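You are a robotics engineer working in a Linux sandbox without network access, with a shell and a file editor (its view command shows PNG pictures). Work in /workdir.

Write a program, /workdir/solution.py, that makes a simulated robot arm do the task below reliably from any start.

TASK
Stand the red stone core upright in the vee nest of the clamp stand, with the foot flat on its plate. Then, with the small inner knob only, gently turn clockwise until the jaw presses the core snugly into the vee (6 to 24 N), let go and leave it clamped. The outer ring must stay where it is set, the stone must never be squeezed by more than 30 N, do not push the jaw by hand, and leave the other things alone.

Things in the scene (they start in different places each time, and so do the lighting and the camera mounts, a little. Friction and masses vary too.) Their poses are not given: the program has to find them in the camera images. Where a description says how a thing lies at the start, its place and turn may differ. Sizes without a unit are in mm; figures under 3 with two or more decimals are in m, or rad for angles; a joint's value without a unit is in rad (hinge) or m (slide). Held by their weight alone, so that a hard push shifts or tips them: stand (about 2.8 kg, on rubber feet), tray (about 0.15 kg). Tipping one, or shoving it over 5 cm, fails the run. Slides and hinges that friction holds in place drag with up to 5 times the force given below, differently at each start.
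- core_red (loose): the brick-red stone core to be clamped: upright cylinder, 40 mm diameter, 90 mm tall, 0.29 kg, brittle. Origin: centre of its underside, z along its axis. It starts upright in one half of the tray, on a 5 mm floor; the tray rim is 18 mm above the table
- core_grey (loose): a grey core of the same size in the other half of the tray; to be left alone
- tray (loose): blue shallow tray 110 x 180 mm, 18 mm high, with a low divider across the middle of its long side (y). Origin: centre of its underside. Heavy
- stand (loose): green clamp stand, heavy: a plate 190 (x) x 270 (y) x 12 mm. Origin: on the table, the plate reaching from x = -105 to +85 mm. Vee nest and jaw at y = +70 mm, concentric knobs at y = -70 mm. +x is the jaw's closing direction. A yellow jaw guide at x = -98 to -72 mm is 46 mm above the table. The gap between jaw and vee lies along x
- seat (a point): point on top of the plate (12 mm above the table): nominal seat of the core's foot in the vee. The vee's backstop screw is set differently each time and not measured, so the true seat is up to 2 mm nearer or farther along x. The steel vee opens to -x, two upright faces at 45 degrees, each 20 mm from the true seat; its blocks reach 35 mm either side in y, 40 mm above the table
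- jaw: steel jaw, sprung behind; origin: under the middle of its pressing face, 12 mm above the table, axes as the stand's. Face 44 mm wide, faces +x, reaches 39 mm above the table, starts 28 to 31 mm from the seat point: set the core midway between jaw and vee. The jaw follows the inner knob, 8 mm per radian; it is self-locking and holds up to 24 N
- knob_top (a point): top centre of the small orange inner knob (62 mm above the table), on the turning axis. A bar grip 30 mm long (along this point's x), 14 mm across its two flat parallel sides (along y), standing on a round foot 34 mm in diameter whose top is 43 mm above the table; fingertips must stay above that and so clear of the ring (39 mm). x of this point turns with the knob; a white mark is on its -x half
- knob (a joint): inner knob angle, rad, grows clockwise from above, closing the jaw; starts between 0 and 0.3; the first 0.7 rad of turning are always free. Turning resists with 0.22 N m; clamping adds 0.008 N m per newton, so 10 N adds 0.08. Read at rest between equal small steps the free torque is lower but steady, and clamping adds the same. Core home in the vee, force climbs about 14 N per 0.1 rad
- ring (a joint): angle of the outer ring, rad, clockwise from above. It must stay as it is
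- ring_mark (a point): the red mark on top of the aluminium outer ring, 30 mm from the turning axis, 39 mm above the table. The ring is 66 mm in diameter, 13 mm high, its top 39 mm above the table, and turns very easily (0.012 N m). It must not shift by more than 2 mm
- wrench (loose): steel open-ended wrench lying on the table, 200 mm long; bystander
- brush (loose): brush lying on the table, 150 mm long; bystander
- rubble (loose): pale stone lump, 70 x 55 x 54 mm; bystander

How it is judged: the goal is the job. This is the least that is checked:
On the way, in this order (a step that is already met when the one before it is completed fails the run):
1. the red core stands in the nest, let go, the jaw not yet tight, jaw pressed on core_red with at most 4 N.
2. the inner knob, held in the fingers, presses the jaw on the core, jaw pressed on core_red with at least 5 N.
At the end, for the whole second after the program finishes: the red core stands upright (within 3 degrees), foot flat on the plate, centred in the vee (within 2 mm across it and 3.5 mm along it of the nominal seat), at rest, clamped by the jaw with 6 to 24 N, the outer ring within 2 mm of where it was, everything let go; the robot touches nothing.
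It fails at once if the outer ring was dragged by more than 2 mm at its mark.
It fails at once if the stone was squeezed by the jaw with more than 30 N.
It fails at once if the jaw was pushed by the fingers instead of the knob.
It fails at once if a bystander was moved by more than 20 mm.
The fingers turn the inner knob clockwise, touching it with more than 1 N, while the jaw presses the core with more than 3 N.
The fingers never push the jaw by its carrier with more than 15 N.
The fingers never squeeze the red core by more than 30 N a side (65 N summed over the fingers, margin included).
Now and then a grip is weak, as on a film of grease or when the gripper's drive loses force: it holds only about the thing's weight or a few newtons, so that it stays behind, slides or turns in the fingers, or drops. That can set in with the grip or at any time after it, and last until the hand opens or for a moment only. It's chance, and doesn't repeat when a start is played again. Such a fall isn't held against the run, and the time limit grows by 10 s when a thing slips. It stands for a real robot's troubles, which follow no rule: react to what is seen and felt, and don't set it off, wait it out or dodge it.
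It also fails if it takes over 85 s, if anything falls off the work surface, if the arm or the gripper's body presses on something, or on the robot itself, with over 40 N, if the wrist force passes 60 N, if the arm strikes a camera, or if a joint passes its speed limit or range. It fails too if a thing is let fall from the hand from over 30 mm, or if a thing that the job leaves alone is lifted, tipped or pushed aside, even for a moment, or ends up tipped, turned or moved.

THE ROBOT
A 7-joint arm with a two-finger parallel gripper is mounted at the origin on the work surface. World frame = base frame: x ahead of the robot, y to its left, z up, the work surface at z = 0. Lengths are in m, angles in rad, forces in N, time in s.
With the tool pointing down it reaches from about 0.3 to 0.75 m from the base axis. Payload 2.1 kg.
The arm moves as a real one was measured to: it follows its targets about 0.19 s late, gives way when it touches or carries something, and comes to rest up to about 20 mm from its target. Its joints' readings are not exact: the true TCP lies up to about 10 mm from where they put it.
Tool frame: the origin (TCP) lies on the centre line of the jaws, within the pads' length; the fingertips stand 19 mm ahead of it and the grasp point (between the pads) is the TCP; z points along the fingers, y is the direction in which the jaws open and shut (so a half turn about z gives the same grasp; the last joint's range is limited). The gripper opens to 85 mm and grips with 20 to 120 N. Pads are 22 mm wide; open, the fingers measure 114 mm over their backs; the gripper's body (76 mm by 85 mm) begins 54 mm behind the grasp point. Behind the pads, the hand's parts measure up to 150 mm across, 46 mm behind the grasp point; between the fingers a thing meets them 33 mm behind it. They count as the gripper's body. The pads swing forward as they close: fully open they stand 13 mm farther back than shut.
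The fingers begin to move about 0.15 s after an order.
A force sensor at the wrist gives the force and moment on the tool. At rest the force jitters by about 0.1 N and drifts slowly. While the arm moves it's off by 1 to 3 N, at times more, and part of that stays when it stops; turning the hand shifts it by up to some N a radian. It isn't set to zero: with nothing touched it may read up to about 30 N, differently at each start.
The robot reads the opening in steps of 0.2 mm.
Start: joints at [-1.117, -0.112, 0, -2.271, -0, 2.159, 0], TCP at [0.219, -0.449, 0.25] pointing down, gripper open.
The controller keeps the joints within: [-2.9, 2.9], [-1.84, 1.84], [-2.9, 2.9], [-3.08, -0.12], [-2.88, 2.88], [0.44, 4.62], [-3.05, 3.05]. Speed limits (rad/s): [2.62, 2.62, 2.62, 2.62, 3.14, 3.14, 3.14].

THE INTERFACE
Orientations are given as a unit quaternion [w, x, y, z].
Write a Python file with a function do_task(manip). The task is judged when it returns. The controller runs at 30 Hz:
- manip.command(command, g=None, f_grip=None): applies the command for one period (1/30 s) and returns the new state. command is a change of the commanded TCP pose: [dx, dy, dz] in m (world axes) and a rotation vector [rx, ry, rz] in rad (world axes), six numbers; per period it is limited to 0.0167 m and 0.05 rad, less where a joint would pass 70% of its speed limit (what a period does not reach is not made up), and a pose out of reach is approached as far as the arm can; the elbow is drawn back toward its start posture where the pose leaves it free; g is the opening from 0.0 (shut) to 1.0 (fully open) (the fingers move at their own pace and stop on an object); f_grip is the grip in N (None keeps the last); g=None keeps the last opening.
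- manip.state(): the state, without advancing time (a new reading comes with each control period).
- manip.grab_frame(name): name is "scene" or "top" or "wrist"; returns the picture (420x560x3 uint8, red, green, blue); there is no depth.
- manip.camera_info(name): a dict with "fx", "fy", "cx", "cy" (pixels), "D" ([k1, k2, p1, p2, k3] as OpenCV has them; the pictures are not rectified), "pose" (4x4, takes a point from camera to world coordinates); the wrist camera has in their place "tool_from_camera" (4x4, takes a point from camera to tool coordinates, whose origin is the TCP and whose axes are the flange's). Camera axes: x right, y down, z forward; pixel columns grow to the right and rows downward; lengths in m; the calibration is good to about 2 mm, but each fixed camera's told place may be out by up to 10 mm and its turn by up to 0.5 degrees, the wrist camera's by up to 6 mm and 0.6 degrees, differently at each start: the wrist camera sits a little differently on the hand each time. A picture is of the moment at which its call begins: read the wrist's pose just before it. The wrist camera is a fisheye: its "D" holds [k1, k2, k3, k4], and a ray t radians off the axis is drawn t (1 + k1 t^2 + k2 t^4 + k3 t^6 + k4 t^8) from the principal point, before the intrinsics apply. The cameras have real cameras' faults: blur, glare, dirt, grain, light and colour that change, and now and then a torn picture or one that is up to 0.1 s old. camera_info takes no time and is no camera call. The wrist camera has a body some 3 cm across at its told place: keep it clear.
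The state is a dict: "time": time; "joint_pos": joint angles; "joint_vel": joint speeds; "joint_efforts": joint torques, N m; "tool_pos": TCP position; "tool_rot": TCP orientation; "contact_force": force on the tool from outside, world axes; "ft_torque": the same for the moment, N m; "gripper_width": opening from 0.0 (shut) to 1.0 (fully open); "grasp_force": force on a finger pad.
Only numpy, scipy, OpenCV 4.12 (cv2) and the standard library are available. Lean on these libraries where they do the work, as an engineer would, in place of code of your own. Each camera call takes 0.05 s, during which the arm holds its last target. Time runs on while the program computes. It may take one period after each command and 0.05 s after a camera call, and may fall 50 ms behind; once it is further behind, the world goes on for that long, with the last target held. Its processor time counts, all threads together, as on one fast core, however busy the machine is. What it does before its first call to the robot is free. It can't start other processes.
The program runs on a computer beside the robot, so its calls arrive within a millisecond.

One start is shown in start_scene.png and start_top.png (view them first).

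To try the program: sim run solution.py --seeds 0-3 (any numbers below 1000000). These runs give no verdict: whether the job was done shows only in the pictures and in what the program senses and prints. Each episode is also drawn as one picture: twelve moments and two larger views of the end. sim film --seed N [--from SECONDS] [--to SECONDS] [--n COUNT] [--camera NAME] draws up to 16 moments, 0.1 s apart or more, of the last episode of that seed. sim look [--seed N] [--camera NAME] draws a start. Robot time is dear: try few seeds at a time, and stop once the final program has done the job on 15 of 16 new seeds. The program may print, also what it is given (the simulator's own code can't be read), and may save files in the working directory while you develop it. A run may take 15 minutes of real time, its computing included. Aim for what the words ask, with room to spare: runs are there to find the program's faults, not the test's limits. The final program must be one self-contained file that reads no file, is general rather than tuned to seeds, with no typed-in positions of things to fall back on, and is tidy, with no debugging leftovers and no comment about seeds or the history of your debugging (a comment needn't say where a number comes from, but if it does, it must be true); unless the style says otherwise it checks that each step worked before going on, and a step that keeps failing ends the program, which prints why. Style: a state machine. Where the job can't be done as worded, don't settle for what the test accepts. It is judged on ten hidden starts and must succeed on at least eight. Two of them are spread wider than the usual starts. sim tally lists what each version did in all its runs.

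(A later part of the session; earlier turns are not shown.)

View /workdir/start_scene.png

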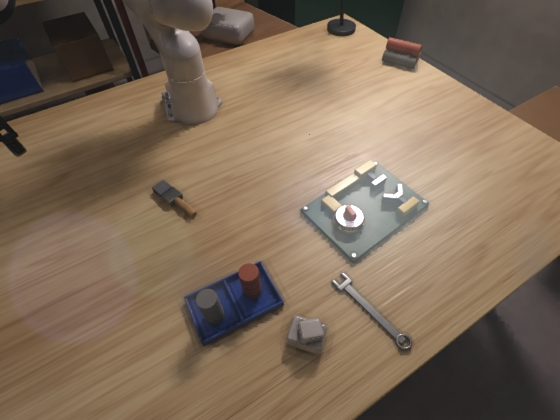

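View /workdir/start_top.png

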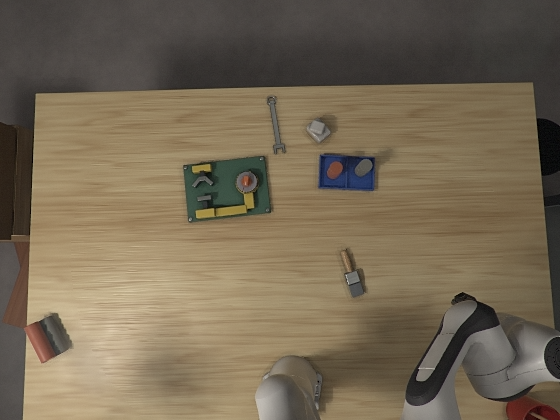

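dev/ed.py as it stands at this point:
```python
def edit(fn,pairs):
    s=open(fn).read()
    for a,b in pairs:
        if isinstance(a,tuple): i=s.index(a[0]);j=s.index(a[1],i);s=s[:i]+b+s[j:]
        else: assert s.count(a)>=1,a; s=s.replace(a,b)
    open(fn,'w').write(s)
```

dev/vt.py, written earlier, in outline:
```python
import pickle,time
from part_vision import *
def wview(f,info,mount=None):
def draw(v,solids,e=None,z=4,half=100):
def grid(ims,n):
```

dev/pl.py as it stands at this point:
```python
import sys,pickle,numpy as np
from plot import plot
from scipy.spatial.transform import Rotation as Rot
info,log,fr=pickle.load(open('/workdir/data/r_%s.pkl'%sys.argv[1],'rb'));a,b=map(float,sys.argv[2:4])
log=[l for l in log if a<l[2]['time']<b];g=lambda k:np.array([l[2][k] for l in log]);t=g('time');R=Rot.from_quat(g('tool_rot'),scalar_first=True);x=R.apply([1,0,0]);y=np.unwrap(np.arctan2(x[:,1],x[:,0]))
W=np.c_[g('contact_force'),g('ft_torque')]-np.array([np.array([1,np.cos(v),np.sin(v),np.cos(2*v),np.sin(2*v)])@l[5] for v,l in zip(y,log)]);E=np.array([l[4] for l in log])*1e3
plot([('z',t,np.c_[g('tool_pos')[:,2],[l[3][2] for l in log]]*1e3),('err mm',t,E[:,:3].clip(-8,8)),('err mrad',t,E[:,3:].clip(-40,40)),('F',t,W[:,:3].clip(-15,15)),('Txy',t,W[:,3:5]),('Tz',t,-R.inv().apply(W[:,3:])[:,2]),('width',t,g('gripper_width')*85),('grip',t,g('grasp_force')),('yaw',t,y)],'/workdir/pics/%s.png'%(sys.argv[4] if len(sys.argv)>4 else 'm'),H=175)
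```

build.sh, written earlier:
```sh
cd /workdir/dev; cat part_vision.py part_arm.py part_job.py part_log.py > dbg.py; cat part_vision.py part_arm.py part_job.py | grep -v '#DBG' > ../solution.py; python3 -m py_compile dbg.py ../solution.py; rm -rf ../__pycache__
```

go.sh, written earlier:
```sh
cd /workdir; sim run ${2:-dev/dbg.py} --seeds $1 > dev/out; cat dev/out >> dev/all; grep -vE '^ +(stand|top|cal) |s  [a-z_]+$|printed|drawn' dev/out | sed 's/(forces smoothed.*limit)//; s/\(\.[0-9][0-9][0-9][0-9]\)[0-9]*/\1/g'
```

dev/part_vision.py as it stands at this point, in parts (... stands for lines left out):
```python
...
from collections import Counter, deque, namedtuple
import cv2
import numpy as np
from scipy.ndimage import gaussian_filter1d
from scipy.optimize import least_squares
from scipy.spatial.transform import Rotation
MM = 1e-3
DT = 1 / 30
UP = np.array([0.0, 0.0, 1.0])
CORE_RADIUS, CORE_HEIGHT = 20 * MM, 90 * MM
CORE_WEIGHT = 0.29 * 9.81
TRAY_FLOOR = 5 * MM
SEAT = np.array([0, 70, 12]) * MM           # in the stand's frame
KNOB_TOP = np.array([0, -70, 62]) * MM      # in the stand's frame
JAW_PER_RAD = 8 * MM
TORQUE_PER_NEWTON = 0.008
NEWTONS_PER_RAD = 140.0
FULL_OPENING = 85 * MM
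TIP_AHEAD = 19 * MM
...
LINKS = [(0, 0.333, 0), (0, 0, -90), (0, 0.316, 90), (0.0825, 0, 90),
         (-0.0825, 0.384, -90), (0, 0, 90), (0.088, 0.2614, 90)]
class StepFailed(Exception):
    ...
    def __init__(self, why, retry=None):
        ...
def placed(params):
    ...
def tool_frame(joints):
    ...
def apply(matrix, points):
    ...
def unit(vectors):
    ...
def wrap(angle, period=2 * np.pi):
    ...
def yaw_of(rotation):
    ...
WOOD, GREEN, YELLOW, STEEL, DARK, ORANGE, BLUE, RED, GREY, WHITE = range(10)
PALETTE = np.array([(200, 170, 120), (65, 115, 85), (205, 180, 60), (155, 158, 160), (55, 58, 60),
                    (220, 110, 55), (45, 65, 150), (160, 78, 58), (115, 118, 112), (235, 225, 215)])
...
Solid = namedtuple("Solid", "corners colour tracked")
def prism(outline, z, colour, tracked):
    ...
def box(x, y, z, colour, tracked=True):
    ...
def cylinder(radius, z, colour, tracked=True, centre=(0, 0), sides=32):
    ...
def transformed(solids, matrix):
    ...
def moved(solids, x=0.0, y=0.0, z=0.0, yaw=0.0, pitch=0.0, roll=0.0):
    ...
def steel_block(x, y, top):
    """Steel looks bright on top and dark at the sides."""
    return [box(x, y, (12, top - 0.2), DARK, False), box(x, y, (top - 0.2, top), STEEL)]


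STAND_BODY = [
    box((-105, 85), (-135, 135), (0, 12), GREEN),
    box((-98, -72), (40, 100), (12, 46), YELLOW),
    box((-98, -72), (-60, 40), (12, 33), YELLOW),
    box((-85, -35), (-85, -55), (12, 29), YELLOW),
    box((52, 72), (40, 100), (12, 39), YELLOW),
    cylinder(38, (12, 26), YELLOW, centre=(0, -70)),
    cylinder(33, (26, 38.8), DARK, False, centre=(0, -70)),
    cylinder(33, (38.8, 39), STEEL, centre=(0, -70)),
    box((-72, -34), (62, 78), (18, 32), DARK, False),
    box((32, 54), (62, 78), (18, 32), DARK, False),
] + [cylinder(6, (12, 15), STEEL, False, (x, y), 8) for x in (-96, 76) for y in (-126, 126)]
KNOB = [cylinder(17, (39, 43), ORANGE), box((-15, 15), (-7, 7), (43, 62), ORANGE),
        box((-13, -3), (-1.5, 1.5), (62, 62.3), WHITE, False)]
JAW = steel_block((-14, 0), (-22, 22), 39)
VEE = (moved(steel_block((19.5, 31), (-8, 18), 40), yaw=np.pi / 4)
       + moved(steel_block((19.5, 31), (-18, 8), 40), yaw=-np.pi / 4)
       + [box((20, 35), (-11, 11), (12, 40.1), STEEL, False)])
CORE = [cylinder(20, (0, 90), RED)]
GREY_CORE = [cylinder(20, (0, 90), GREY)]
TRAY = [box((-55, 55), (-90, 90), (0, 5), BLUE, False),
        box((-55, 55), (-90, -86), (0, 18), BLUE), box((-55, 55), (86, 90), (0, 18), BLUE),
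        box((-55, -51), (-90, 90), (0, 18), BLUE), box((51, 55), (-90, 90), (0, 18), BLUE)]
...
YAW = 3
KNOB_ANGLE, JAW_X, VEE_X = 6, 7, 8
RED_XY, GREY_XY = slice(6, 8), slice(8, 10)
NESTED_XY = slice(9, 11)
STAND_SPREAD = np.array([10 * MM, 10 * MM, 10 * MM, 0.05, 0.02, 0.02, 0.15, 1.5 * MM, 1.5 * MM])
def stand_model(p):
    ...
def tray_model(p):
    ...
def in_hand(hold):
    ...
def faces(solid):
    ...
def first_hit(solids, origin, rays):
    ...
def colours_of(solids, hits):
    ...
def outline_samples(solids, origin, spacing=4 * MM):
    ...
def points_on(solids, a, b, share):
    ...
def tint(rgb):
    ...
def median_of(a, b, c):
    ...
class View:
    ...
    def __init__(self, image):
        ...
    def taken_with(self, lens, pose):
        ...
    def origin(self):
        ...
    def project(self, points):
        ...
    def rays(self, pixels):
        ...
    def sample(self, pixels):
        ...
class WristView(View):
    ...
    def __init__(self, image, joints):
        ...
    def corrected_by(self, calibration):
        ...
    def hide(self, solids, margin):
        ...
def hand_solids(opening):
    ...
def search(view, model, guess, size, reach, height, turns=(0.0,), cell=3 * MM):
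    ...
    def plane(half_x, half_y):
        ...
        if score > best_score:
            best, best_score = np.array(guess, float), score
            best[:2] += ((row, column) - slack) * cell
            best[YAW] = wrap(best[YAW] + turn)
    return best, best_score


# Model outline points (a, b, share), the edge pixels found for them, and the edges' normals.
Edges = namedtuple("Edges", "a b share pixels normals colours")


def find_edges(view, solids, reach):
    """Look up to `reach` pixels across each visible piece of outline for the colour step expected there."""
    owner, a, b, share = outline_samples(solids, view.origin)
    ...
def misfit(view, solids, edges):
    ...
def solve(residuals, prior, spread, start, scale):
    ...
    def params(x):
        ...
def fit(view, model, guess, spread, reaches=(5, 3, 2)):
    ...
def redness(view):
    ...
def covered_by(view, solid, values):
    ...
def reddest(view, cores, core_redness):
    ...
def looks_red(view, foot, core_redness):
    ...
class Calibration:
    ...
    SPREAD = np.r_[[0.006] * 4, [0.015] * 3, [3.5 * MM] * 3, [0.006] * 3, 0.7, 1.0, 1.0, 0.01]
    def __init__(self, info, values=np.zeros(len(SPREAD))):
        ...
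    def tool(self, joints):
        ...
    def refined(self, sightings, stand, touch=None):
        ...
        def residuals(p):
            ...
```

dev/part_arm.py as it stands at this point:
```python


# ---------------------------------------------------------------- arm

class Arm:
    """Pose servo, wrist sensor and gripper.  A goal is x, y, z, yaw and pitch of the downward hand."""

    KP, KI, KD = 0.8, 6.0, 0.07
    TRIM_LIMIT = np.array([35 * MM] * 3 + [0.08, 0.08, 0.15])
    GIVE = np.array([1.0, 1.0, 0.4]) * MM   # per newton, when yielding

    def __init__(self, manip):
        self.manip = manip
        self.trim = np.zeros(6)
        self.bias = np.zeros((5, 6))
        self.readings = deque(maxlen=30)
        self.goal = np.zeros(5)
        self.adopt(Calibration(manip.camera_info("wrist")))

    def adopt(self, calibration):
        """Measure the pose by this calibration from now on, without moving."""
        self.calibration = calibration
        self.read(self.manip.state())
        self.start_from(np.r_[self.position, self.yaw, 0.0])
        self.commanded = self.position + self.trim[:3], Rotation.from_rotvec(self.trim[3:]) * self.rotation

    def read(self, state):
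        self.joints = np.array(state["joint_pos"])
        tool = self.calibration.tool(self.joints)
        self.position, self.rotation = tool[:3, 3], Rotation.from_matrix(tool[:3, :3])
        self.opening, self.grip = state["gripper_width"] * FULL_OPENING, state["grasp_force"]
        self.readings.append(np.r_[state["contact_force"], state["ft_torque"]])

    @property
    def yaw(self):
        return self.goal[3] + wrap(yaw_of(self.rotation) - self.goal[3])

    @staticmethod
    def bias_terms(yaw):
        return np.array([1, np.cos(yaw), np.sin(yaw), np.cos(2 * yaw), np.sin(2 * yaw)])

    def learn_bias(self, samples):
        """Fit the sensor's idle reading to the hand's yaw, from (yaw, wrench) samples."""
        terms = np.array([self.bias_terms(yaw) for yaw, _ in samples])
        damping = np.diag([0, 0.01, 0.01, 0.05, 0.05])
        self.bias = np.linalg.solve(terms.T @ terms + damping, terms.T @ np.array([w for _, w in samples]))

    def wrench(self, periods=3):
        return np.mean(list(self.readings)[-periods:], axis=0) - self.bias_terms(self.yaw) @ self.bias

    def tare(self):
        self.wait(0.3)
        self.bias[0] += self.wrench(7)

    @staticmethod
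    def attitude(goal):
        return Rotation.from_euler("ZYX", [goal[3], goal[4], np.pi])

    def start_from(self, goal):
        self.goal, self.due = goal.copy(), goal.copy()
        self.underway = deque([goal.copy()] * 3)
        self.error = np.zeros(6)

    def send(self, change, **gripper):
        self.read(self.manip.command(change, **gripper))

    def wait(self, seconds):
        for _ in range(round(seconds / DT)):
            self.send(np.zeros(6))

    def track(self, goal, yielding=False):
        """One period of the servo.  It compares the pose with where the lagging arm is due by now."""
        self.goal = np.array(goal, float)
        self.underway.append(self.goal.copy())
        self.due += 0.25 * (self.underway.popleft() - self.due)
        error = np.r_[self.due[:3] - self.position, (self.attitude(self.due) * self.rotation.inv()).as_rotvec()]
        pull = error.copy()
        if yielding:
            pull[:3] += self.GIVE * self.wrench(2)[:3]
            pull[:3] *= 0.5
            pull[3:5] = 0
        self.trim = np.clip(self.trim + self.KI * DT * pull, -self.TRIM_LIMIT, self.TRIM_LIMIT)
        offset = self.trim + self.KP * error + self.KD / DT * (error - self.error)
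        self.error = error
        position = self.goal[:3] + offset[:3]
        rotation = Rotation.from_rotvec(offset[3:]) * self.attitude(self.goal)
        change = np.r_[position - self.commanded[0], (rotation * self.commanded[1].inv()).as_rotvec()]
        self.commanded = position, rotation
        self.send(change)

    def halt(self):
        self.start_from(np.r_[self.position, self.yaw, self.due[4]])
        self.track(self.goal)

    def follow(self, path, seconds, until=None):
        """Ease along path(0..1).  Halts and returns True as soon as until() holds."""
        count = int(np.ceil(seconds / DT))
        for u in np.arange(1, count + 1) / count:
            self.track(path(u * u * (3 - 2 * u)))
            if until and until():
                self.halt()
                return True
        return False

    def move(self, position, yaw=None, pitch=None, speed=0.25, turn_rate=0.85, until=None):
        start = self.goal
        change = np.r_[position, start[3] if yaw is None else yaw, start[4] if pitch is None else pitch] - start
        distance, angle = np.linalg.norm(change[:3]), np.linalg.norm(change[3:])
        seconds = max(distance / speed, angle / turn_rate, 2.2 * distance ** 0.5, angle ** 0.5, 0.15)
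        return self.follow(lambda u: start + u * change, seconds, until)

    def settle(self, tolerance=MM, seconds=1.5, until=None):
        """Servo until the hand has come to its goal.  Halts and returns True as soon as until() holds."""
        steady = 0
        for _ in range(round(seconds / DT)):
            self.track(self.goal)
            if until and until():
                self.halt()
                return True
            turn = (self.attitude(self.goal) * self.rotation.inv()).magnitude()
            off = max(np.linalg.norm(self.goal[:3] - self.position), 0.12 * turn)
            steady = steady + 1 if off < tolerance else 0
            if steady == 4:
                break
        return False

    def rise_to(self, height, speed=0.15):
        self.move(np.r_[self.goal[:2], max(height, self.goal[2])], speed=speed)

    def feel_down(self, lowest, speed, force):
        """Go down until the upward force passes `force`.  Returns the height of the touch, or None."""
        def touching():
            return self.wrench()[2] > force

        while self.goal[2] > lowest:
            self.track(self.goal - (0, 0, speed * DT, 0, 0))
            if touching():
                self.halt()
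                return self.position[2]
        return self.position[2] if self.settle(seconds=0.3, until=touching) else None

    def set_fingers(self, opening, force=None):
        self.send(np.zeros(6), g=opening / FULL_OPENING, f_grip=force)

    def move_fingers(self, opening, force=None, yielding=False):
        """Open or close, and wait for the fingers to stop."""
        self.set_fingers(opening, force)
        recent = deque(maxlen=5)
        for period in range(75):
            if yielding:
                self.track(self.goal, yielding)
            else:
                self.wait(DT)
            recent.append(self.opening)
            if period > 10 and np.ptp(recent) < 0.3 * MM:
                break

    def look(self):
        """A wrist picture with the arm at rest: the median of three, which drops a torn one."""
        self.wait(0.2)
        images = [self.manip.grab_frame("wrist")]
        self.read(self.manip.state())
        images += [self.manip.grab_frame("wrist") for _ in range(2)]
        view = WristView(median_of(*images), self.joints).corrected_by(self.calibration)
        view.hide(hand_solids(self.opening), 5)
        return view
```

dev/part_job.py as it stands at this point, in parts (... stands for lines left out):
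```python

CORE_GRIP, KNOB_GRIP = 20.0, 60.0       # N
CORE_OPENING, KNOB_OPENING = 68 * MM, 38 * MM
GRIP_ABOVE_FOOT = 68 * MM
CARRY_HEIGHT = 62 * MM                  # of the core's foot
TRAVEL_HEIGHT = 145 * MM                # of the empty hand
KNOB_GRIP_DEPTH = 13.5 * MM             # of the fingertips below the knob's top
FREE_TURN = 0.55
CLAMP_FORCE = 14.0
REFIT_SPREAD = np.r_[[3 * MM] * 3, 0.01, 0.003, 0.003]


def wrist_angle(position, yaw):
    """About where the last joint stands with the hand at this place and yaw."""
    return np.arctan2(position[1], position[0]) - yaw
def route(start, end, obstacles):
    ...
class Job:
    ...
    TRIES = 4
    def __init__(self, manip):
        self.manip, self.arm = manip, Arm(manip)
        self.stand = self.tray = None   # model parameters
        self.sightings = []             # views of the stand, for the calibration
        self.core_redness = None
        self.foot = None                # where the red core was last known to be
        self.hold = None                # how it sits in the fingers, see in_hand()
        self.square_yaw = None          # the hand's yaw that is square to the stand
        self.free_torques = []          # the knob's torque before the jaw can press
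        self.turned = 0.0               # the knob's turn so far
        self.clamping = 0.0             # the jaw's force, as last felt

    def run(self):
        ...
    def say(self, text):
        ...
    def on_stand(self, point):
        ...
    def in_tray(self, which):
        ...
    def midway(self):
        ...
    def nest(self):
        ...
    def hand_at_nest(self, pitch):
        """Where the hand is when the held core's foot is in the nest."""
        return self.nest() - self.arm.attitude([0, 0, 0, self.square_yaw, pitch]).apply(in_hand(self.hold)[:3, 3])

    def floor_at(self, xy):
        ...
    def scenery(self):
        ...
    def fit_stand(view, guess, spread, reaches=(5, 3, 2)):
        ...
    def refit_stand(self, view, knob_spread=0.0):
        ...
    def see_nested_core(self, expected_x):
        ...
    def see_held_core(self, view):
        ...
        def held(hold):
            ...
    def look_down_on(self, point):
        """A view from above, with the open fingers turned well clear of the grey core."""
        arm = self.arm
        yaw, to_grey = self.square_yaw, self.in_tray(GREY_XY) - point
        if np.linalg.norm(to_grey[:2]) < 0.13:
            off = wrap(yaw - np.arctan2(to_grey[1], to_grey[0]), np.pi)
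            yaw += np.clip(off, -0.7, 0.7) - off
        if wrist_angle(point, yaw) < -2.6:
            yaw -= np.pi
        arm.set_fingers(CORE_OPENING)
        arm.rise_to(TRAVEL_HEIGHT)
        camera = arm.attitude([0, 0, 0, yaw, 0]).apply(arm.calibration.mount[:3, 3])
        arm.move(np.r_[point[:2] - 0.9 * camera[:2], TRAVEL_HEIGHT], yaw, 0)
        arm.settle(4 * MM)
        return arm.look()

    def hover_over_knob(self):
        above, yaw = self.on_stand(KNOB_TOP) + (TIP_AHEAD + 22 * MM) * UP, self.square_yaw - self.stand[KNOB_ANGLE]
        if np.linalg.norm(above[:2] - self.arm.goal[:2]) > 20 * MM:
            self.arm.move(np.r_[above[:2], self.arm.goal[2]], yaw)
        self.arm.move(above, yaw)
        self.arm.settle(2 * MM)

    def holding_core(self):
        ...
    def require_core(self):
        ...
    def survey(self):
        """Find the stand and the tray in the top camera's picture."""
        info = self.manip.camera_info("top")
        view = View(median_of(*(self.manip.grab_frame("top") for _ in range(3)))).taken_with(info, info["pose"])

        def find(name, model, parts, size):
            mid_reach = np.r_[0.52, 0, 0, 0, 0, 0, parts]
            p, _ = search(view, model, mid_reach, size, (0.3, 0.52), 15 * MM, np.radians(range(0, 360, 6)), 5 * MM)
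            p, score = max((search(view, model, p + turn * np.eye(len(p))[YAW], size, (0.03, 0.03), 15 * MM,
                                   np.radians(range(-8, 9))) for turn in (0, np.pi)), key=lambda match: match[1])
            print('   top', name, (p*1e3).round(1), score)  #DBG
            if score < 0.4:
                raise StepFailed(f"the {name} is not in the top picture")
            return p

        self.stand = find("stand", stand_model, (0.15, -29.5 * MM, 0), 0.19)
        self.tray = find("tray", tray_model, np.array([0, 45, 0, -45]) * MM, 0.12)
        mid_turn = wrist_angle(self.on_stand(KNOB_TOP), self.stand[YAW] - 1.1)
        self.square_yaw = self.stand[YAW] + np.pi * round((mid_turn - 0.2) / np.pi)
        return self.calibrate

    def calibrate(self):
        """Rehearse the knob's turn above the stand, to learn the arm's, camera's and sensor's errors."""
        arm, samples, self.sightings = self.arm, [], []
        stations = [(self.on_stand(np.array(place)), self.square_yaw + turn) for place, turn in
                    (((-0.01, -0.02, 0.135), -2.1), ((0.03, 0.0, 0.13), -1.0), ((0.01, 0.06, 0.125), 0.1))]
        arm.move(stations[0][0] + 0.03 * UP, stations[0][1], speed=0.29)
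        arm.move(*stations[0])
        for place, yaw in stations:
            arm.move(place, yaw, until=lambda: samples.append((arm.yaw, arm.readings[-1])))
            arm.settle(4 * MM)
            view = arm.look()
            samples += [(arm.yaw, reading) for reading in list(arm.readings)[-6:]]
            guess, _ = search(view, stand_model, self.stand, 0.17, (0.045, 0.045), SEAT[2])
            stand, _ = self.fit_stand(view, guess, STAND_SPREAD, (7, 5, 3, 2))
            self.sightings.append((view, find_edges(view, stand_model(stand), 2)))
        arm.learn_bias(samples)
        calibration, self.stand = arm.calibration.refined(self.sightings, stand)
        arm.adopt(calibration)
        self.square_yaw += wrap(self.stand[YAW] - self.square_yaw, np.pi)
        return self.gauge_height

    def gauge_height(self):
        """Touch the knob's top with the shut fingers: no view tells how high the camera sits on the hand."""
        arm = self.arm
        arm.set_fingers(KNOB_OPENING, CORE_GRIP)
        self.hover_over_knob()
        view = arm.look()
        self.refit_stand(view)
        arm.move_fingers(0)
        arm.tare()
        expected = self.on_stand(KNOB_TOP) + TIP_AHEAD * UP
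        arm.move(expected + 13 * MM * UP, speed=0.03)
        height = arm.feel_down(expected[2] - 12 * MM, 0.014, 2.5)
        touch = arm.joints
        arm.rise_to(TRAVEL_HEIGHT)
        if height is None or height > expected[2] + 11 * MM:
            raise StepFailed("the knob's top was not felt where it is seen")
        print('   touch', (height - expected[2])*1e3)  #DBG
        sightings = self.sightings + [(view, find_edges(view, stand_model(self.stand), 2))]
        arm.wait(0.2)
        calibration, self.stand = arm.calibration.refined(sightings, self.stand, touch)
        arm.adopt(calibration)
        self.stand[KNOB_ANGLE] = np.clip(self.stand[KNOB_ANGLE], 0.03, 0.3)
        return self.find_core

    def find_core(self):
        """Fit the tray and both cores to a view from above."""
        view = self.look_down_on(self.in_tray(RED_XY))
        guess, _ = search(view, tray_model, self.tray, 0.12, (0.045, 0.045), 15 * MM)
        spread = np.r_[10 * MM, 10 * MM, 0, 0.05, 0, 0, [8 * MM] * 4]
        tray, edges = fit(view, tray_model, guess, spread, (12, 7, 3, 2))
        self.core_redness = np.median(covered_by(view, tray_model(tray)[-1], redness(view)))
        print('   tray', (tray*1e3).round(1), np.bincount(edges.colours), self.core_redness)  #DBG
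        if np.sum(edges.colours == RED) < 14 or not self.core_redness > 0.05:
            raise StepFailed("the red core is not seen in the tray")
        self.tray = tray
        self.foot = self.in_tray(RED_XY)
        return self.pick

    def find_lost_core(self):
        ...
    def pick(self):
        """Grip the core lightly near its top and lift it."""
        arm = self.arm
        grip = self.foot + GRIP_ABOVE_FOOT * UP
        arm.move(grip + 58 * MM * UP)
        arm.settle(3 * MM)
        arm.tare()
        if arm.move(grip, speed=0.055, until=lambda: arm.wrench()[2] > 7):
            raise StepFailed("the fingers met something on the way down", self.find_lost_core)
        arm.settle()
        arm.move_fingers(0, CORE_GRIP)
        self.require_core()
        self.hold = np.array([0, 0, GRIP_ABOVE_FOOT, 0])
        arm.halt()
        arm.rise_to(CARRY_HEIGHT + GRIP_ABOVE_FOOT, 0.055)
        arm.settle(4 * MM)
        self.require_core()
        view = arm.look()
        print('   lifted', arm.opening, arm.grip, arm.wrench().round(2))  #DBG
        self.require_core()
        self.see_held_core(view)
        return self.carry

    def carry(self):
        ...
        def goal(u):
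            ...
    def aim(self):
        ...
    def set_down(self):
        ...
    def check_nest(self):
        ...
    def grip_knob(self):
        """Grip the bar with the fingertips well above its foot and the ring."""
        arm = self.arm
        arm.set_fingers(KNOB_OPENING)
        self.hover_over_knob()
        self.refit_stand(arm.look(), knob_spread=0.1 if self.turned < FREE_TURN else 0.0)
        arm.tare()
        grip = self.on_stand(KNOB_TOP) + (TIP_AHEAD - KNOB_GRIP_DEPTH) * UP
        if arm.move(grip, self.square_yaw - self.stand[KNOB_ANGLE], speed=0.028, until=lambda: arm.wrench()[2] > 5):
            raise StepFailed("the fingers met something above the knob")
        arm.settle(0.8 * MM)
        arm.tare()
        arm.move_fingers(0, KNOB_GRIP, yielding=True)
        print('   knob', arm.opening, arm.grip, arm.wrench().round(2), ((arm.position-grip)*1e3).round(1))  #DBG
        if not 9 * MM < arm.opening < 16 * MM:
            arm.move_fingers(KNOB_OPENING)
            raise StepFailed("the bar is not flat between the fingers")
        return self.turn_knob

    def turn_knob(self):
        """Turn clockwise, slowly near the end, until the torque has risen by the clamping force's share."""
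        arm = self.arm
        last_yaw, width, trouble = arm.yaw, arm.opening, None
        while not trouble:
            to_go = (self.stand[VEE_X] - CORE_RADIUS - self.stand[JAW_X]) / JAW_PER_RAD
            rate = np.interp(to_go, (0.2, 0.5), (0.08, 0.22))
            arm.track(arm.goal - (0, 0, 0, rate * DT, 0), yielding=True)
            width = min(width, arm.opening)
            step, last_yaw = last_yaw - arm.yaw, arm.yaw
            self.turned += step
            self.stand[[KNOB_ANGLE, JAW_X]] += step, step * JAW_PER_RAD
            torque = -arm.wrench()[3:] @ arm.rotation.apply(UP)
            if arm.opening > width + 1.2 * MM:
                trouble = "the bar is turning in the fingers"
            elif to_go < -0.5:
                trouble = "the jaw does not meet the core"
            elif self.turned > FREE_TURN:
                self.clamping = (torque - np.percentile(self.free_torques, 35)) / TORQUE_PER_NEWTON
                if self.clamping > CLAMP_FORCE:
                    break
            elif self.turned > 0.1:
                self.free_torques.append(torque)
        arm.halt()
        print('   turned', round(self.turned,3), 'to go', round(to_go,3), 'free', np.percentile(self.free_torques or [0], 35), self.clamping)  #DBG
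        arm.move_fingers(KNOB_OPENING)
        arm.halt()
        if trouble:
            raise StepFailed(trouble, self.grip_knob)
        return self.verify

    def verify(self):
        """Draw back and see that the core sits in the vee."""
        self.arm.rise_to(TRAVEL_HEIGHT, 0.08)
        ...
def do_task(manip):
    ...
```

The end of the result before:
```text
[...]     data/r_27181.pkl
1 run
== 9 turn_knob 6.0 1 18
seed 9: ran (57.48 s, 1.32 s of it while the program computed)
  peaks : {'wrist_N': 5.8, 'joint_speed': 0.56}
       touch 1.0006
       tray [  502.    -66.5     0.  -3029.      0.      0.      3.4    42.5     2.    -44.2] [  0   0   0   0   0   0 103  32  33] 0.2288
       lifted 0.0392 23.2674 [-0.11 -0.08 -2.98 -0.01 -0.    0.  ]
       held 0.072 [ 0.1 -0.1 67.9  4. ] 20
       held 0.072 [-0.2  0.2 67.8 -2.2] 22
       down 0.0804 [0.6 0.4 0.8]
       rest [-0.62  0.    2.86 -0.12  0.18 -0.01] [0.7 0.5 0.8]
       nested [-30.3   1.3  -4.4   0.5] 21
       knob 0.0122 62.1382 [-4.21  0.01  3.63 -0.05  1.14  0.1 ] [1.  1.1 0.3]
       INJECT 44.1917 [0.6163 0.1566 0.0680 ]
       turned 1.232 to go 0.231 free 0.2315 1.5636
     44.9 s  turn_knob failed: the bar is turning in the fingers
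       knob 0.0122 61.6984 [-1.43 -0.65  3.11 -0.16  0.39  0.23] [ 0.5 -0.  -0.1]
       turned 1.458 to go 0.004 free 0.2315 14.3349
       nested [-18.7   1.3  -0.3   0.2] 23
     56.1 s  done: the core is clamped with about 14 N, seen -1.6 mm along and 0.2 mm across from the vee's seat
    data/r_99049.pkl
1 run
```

```bash
cd /workdir/dev; python3 - <<'E'
from ed import edit
edit('part_vision.py',[("(19.5, 31)","(20, 32)"),
("# Model outline points",'''def search_both_ways(view, model, guess, size, reach):
    """Search near the guess and near its half turn, which has the same outline."""
    guesses = [guess + turn * np.eye(len(guess))[YAW] for turn in (0, np.pi)]
    matches = [search(view, model, g, size, (reach, reach), 15 * MM, np.radians(range(-8, 9))) for g in guesses]
    return max(matches, key=lambda match: match[1])


# Model outline points''')])
edit('part_arm.py',[(('    def feel_down','    def set_fingers'),'''    def feel_down(self, lowest, speed, force):
        """Go down until an upward force is felt that stays at rest.  Returns the height there, or None."""
        for _ in range(round(2 * (self.goal[2] - lowest) / speed / DT)):
            if self.position[2] < lowest:
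                break
            self.track(self.goal - (0, 0, speed * DT, 0, 0))
            if self.wrench()[2] > force:
                place = self.goal[:2]
                self.halt()
                self.wait(0.2)
                if self.wrench()[2] > 0.4 * force:
                    return self.position[2]
                self.goal[:2] = place
        return None

''')])
edit('part_job.py',[(("            p, score = max((search","            print('   top'"),"            p, score = search_both_ways(view, model, p, size, 0.03)\n"),
(("        mid_turn = wrist_angle","        return self.calibrate"),'''        self.half_turn = np.pi if wrist_angle(self.on_stand(KNOB_TOP), self.stand[YAW] - 2.1) > WRIST_RANGE else 0.0
'''),
("        self.square_yaw = None          # the hand's yaw that is square to the stand\n","        self.half_turn = 0.0            # of the hand on the knob, where the wrist's range calls for it\n"),
("self.square_yaw - self.stand[KNOB_ANGLE]","self.knob_yaw(self.stand[KNOB_ANGLE])"),
(("        stations = [","        for place, yaw in"),'''        stations = [(self.on_stand(np.array(place) * MM), self.knob_yaw(angle))
                    for place, angle in (((-10, -30, 135), 2.05), ((30, 0, 130), 1.0), ((10, 60, 125), -0.1))]
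        arm.move(stations[0][0] + 30 * MM * UP, stations[0][1], speed=0.27)
        arm.move(*stations[0])
'''),
("        self.square_yaw += wrap(self.stand[YAW] - self.square_yaw, np.pi)\n",""),("self.square_yaw","self.stand[YAW]"),
("    def hover_over_knob(self):\n        above, yaw = self.on_stand(KNOB_TOP) + (TIP_AHEAD + 22 * MM) * UP, self.knob_yaw(self.stand[KNOB_ANGLE])\n",'''    def knob_yaw(self, angle):
        """The hand's yaw that fits the knob at this angle."""
        return self.stand[YAW] + self.half_turn - angle

    def knob_torque(self, periods=3):
        return -self.arm.wrench(periods)[3:] @ self.arm.rotation.apply(UP)

    def hover_over_knob(self):
        above = self.on_stand(KNOB_TOP) + (TIP_AHEAD + 22 * MM) * UP
        yaw = self.knob_yaw(self.stand[KNOB_ANGLE])
'''),
("torque = -arm.wrench()[3:] @ arm.rotation.apply(UP)","torque = self.knob_torque()"),
('''        if wrist_angle(point, yaw) < -2.6:
            yaw -= np.pi
''',''),
("        arm.move(np.r_[point[:2] - 0.9 * camera[:2], TRAVEL_HEIGHT], yaw, 0)\n","""        place = point[:2] - 0.9 * camera[:2]
        arm.move(np.r_[place * min(1, FARTHEST / np.linalg.norm(place)), TRAVEL_HEIGHT], yaw, 0)
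"""),
("        self.stand[KNOB_ANGLE] = np.clip(self.stand[KNOB_ANGLE], 0.03, 0.3)\n","""        parts = [KNOB_ANGLE, JAW_X, VEE_X]
        self.stand[parts] = np.clip(self.stand[parts], (0, -31 * MM, -2 * MM), (0.3, -28 * MM, 2 * MM))
"""),
("search(view, tray_model, self.tray, 0.12, (0.045, 0.045), 15 * MM)","search_both_ways(view, tray_model, self.tray, 0.12, 0.045)"),
("        self.tray = tray\n","        if np.sum(edges.colours == GREY) < 20:\n            tray[GREY_XY] = guess[GREY_XY]\n        self.tray = tray\n"),
("""            raise StepFailed(trouble, self.grip_knob)
""","""            raise StepFailed(trouble, self.grip_knob)
        arm.wait(0.2)
        self.clamping -= self.knob_torque(8) / TORQUE_PER_NEWTON    # what is still read is the sensor's drift
        if self.clamping < 0.65 * CLAMP_FORCE:
            raise StepFailed(f"the jaw presses with only {self.clamping:.0f} N", self.grip_knob)
"""),
("FREE_TURN = 0.55\n","FREE_TURN = 0.55                        # rad in which the knob's own friction is measured\n"),
("CLAMP_FORCE = 14.0","CLAMP_FORCE = 14.0                      # N\nWRIST_RANGE = 2.9\nFARTHEST = 0.76"),
("        print('   lifted', arm.opening, arm.grip, arm.wrench().round(2))  #DBG\n        self.require_core()\n","        print('   lifted', arm.opening, arm.grip, arm.wrench().round(2))  #DBG\n"),
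("arm.settle(4 * MM)\n        self.require_core()\n        view = arm.look()\n","arm.settle(4 * MM)\n        view = arm.look()\n        self.require_core()\n"),
])
E
sh build.sh; cd ..; for s in $(seq 24 95); do p=$(sim look --seed $s --camera top | awk '{print $2}'); mv $p data/look_top_$s.png; done; cd dev; cat > t8.py <<'E'
from vt import *
info=pickle.load(open('../data/r_73828.pkl','rb'))[0]['top'];o=[]
for s in range(96):
    v=View(cv2.imread(f'../data/look_top_{s}.png')[...,::-1]).taken_with(info,info['pose']);r=[s]
    for m,parts,size in((stand_model,(.15,-.0295,0),.19),(tray_model,(0,.045,0,-.045),.12)):
        p,_=search(v,m,np.r_[.52,0,0,0,0,0,parts],size,(.3,.52),.015,np.radians(range(0,360,6)),.005);p,sc=search_both_ways(v,m,p,size,.03);r+=[p[0],p[1],p[3],sc]
    o.append(r+[np.arctan2(r[2]-.07,r[1])-r[3]])
o=np.array(o);np.set_printoptions(precision=2);print(o.min(0),o.max(0));print(o[sorted(set(o.argmin(0)[1:])|set(o.argmax(0)[1:]))])
E
python3 t8.py
```

```text
[ 0.    0.43 -0.28 -0.33  0.66  0.45 -0.29 -3.12  0.71 -0.77] [95.    0.68  0.33  0.28  0.94  0.72  0.3   3.12  0.97  0.71]
[[ 0.    0.55 -0.16 -0.3   0.9   0.59  0.3   0.56  0.85 -0.1 ]
 [ 1.    0.58  0.26  0.28  0.87  0.57 -0.15  2.71  0.93  0.03]
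 [ 6.    0.52 -0.08 -0.09  0.9   0.55  0.28  3.12  0.91 -0.19]
 [14.    0.51 -0.23 -0.23  0.85  0.72  0.07  2.43  0.93 -0.31]
 [15.    0.55 -0.28 -0.3   0.84  0.53  0.07  2.5   0.9  -0.27]
 [23.    0.63 -0.25 -0.26  0.66  0.61  0.25  3.    0.83 -0.21]
 [30.    0.52 -0.2   0.07  0.88  0.48  0.11  0.05  0.97 -0.54]
 [37.    0.43  0.24  0.12  0.7   0.59 -0.12 -0.09  0.85  0.24]
 [41.    0.58 -0.22  0.19  0.8   0.67  0.27 -3.12  0.93 -0.65]
 [58.    0.61  0.07 -0.19  0.87  0.59 -0.29 -0.4   0.94  0.18]
 [64.    0.68  0.13 -0.09  0.92  0.54 -0.19 -2.9   0.95  0.18]
 [65.    0.62  0.17 -0.19  0.87  0.45 -0.29 -0.35  0.88  0.34]
 [66.    0.49  0.21  0.05  0.94  0.67 -0.1   0.45  0.91  0.23]
 [70.    0.56 -0.24  0.26  0.85  0.56  0.12 -0.03  0.91 -0.77]
 [82.    0.64  0.12  0.26  0.68  0.61 -0.26 -0.24  0.71 -0.19]
 [89.    0.54  0.29 -0.33  0.83  0.58 -0.09 -2.65  0.95  0.71]
 [92.    0.46  0.33 -0.09  0.82  0.59 -0.08  0.19  0.87  0.6 ]]
```

```bash
cd /workdir/dev; for s in 89 82 64 37; do sh go.sh $s; done; sed 's/^WRIST_RANGE = 2.9/WRIST_RANGE = 2.0/' dbg.py > inj.py; sh go.sh 92 dev/inj.py
cat > chk.py <<'E'
from vt import *
import glob,os
for f in sorted(glob.glob('../data/r_*.pkl'),key=os.path.getmtime):
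    n=f[10:-4];info,log,fr=pickle.load(open(f,'rb'));q=np.array([l[2]['joint_pos'] for l in log]);V=looks(n)
    def mark(v):
        st,_=fit(v,stand_model,np.r_[V[-1].meta['stand'][:6],v.meta['stand'][6:]],STAND_SPREAD);a=np.radians(np.arange(100,260,.5));P=np.array([np.c_[r*np.cos(a),r*np.sin(a)-.07,0*a+.039] for r in(.025,.027,.029)])
        c=v.sample(v.project(apply(placed(st),P.reshape(-1,3))).reshape(3,-1,2))[0].mean(0)[:,1];return a[(gaussian_filter1d(c,3)-gaussian_filter1d(c,20)).argmin()]*30
    gc=max(l[2]['grasp_force'] for l in log if l[2]['gripper_width']>.4)
    print(n,'q7 %.2f %.2f'%(q[:,6].min(),q[:,6].max()),'core grip %.1f'%gc,'ring mm %.1f'%(mark(V[-1])-mark(V[2])))
E
python3 chk.py
```

```text
seed 89: ran (54.37 s, 1.45 s of it while the program computed)
  peaks : {'wrist_N': 6.53, 'joint_speed': 0.57}
       touch 1.6742
       tray [  575.1   -72.8     0.  -2667.4     0.      0.     -7.9    47.      7.8   -47.8] [ 0  0  0  0  0  0 92 30 60] 0.2963
       lifted 0.0392 20.7981 [-0.04 -0.04 -2.57 -0.   -0.01 -0.  ]
       held 0.072 [ 0.1 -0.3 68.   2.8] 24
       held 0.072 [-0.1  0.4 67.9 -1.2] 21
       down 0.0808 [2.  1.4 0.5]
       rest [-0.13 -0.22  1.48 -0.11  0.1  -0.01] [2.3 1.5 0.5]
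       nested [-29.1  -0.2  -4.1   2. ] 24
       knob 0.0122 60.7972 [-4.13 -2.25  4.17 -0.63  1.17  0.19] [0.7 0.5 0.5]
       turned 1.194 to go -0.081 free 0.2333 14.2071
       nested [-19.6  -0.2  -1.2  -0.1] 25
     53.0 s  done: the core is clamped with about 13 N, seen -0.9 mm along and -0.1 mm across from the vee's seat
    data/r_25695.pkl
1 run
seed 82: ran (55.15 s, 1.4 s of it while the program computed)
  peaks : {'wrist_N': 6.02, 'joint_speed': 0.53}
       touch 2.1504
       tray [ 594.6 -244.5    0.  -230.9    0.     0.    -7.    45.1   -9.7  -53.2] [ 0  0  0  0  0  0 87 32 65] 0.3215
       lifted 0.0392 22.0644 [-0.11  0.15 -2.58 -0.01  0.01 -0.  ]
       held 0.068 [ 0.6  0.2 68.  11.6] 16
       held 0.072 [ 0.3  0.6 68.   7.5] 21
       down 0.0801 [ 0.3  0.2 -0.8]
       rest [-0.68 -0.19  3.53 -0.12  0.18 -0.  ] [ 0.3  0.2 -0.8]
       nested [-29.    1.2  -4.4   0.6] 26
       knob 0.0122 62.4211 [-3.3   0.88  2.92  0.16  0.92 -0.06] [0.7 0.8 0.2]
       turned 1.407 to go -0.129 free 0.2289 14.0230
       nested [-17.8   1.2   0.6   0.2] 28
     53.8 s  done: the core is clamped with about 14 N, seen -0.5 mm along and 0.2 mm across from the vee's seat
    data/r_76195.pkl
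1 run
seed 64: ran (53.38 s, 1.46 s of it while the program computed)
  peaks : {'wrist_N': 5.15, 'joint_speed': 0.51}
       touch 4.1368
       tray [  533.2  -177.1     0.  -2911.7     0.      0.      5.6    46.7    18.1   -45.6] [  0   0   0   0   0   0 100  32  53] 0.2927
       lifted 0.0392 21.7390 [ 0.2   0.04 -3.02 -0.01 -0.01  0.  ]
       held 0.072 [-0.2  0.1 67.9  0.8] 26
       held 0.072 [-0.1  0.  67.9  2.3] 23
       down 0.0806 [1.5 0.5 0.8]
       rest [-0.41  0.01  1.51 -0.05  0.13 -0.01] [1.9 0.6 0.8]
       nested [-30.4  -1.8  -4.3   0.7] 16
       knob 0.0122 62.2125 [-3.29 -0.42  3.13 -0.11  0.93  0.1 ] [0.6 0.1 0. ]
       turned 1.163 to go -0.088 free 0.2287 14.2297
       nested [-21.1  -1.8  -0.9   0.2] 15
     52.0 s  done: the core is clamped with about 14 N, seen 0.9 mm along and 0.2 mm across from the vee's seat
    data/r_39960.pkl
1 run
seed 37: ran (54.78 s, 1.43 s of it while the program computed)
  peaks : {'wrist_N': 8.81, 'joint_speed': 0.54}
       touch 2.5033
       tray [ 596.8 -100.6    0.  -112.2    0.     0.   -14.8   46.   -13.3  -39. ] [ 0  0  0  0  0  0 74 31 64] 0.2668
       lifted 0.0392 23.2257 [-0.08  0.04 -2.86 -0.01 -0.   -0.  ]
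       held 0.068 [ 0.5  0.1 67.9 11.4] 22
       held 0.072 [-0.2  0.4 67.8  1.5] 25
       down 0.0802 [0.3 0.3 0.7]
       rest [-0.5  -0.27  2.4  -0.1   0.1  -0.01] [0.3 0.3 0.7]
       nested [-30.2   1.2  -5.    0.1] 23
       knob 0.0123 59.2071 [-5.33 -1.65  5.79 -0.48  1.49  0.2 ] [0.4 0.9 0.3]
       turned 1.465 to go -0.042 free 0.2358 14.0341
       nested [-18.4   1.2   1.1  -0.5] 19
     53.4 s  done: the core is clamped with about 13 N, seen -0.1 mm along and -0.5 mm across from the vee's seat
    data/r_87656.pkl
1 run
seed 92: ran (59.57 s, 1.45 s of it while the program computed)
  peaks : {'wrist_N': 7.13, 'joint_speed': 0.42}
       touch 2.9555
     -1036.8   -13.9] 0.34
       tray [589.3 -85.5   0.  178.1   0.    0.  -12.   41.2  -0.9 -45. ] [ 0  0  0  0  0  0 99 73 41] 0.3004
       lifted 0.0392 20.6404 [-0.01  0.04 -2.81 -0.02 -0.02 -0.  ]
       held 0.072 [-0.  -0.  67.9  1.4] 21
       held 0.076 [ 0.  -0.2 72.7  1.5] 19
       down 0.0840 [ 0.3  0.  -0.9]
       rest [-0.6  -0.55  5.43 -0.27  0.31 -0.  ] [ 0.3  0.  -0.9]
       nested [-28.    1.6  -4.8   0.1] 31
       knob 0.0122 61.1205 [-3.81 -2.88  4.33 -0.78  1.08  0.19] [0.5 0.4 0.4]
       turned 1.21 to go -0.011 free 0.2325 14.0608
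       nested [-18.3   1.6  -0.2  -0. ] 32
     58.2 s  done: the core is clamped with about 14 N, seen -1.8 mm along and -0.0 mm across from the vee's seat
    data/r_76513.pkl
1 run
49297 q7 -0.82 2.41 core grip 24.8 ring mm 35.1
73828 q7 -0.00 2.15 core grip 25.1 ring mm -1.8
24299 q7 -0.74 2.49 core grip 25.3 ring mm -1.3
69599 q7 -0.51 2.62 core grip 25.1 ring mm 0.0
98656 q7 -0.34 1.83 core grip 25.6 ring mm -0.8
68060 q7 -0.15 2.07 core grip 25.3 ring mm -0.3
88711 q7 -0.32 1.82 core grip 23.1 ring mm -0.8
23578 q7 -0.03 2.02 core grip 22.4 ring mm -0.5
7203 q7 -0.00 2.92 core grip 21.7 ring mm -0.5
41166 q7 -0.15 1.90 core grip 22.2 ring mm -11.8
17869 q7 -0.32 1.76 core grip 23.2 ring mm 0.5
44870 q7 -0.72 2.70 core grip 23.9 ring mm 71.2
12358 q7 -1.11 2.70 core grip 22.8 ring mm -0.5
75744 q7 -0.19 1.86 core grip 23.3 ring mm -1.3
66204 q7 -0.17 1.95 core grip 22.9 ring mm -30.9
49826 q7 -0.01 2.77 core grip 24.0 ring mm 23.8
27181 q7 -0.11 1.97 core grip 21.1 ring mm -0.5
99049 q7 -1.19 2.42 core grip 24.0 ring mm -0.3
25695 q7 0.00 2.98 core grip 21.4 ring mm 7.1
76195 q7 -0.98 2.04 core grip 22.5 ring mm 41.4
39960 q7 -0.00 2.46 core grip 22.2 ring mm -0.3
87656 q7 -0.90 2.47 core grip 24.0 ring mm -1.0
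76513 q7 -2.37 0.85 core grip 23.7 ring mm -30.1
```

```bash
cd /workdir/dev; python3 pl.py 25695 26 34 a; cat > ring.py <<'E'
from vt import *
import sys
ims=[]
for n in sys.argv[1:]:
    V=looks(n);r=[]
    for v in(V[2],V[-1]):
        g=np.r_[V[-1].meta['stand'][:6],v.meta['stand'][6:]];g,_=search(v,stand_model,g,.17,(.03,.03),.012);st,_=fit(v,stand_model,g,STAND_SPREAD)
        x,y=np.mgrid[-80:80,-80:80]*.0005;P=np.stack([x,y-.07,0*x+.039],-1).reshape(-1,3)
        im=cv2.remap(v.raw[...,::-1].copy(),v.project(apply(placed(st),P)).reshape(160,160,2).astype('f4'),None,cv2.INTER_CUBIC);im[:10,80]=255;r.append(im)
    ims.append(np.vstack(r))
grid(ims,10)
E
python3 ring.py 49297 41166 44870 66204 49826 25695 76195 76513 73828 24299
```

View /workdir/pics/m.png

View /workdir/pics/a.png

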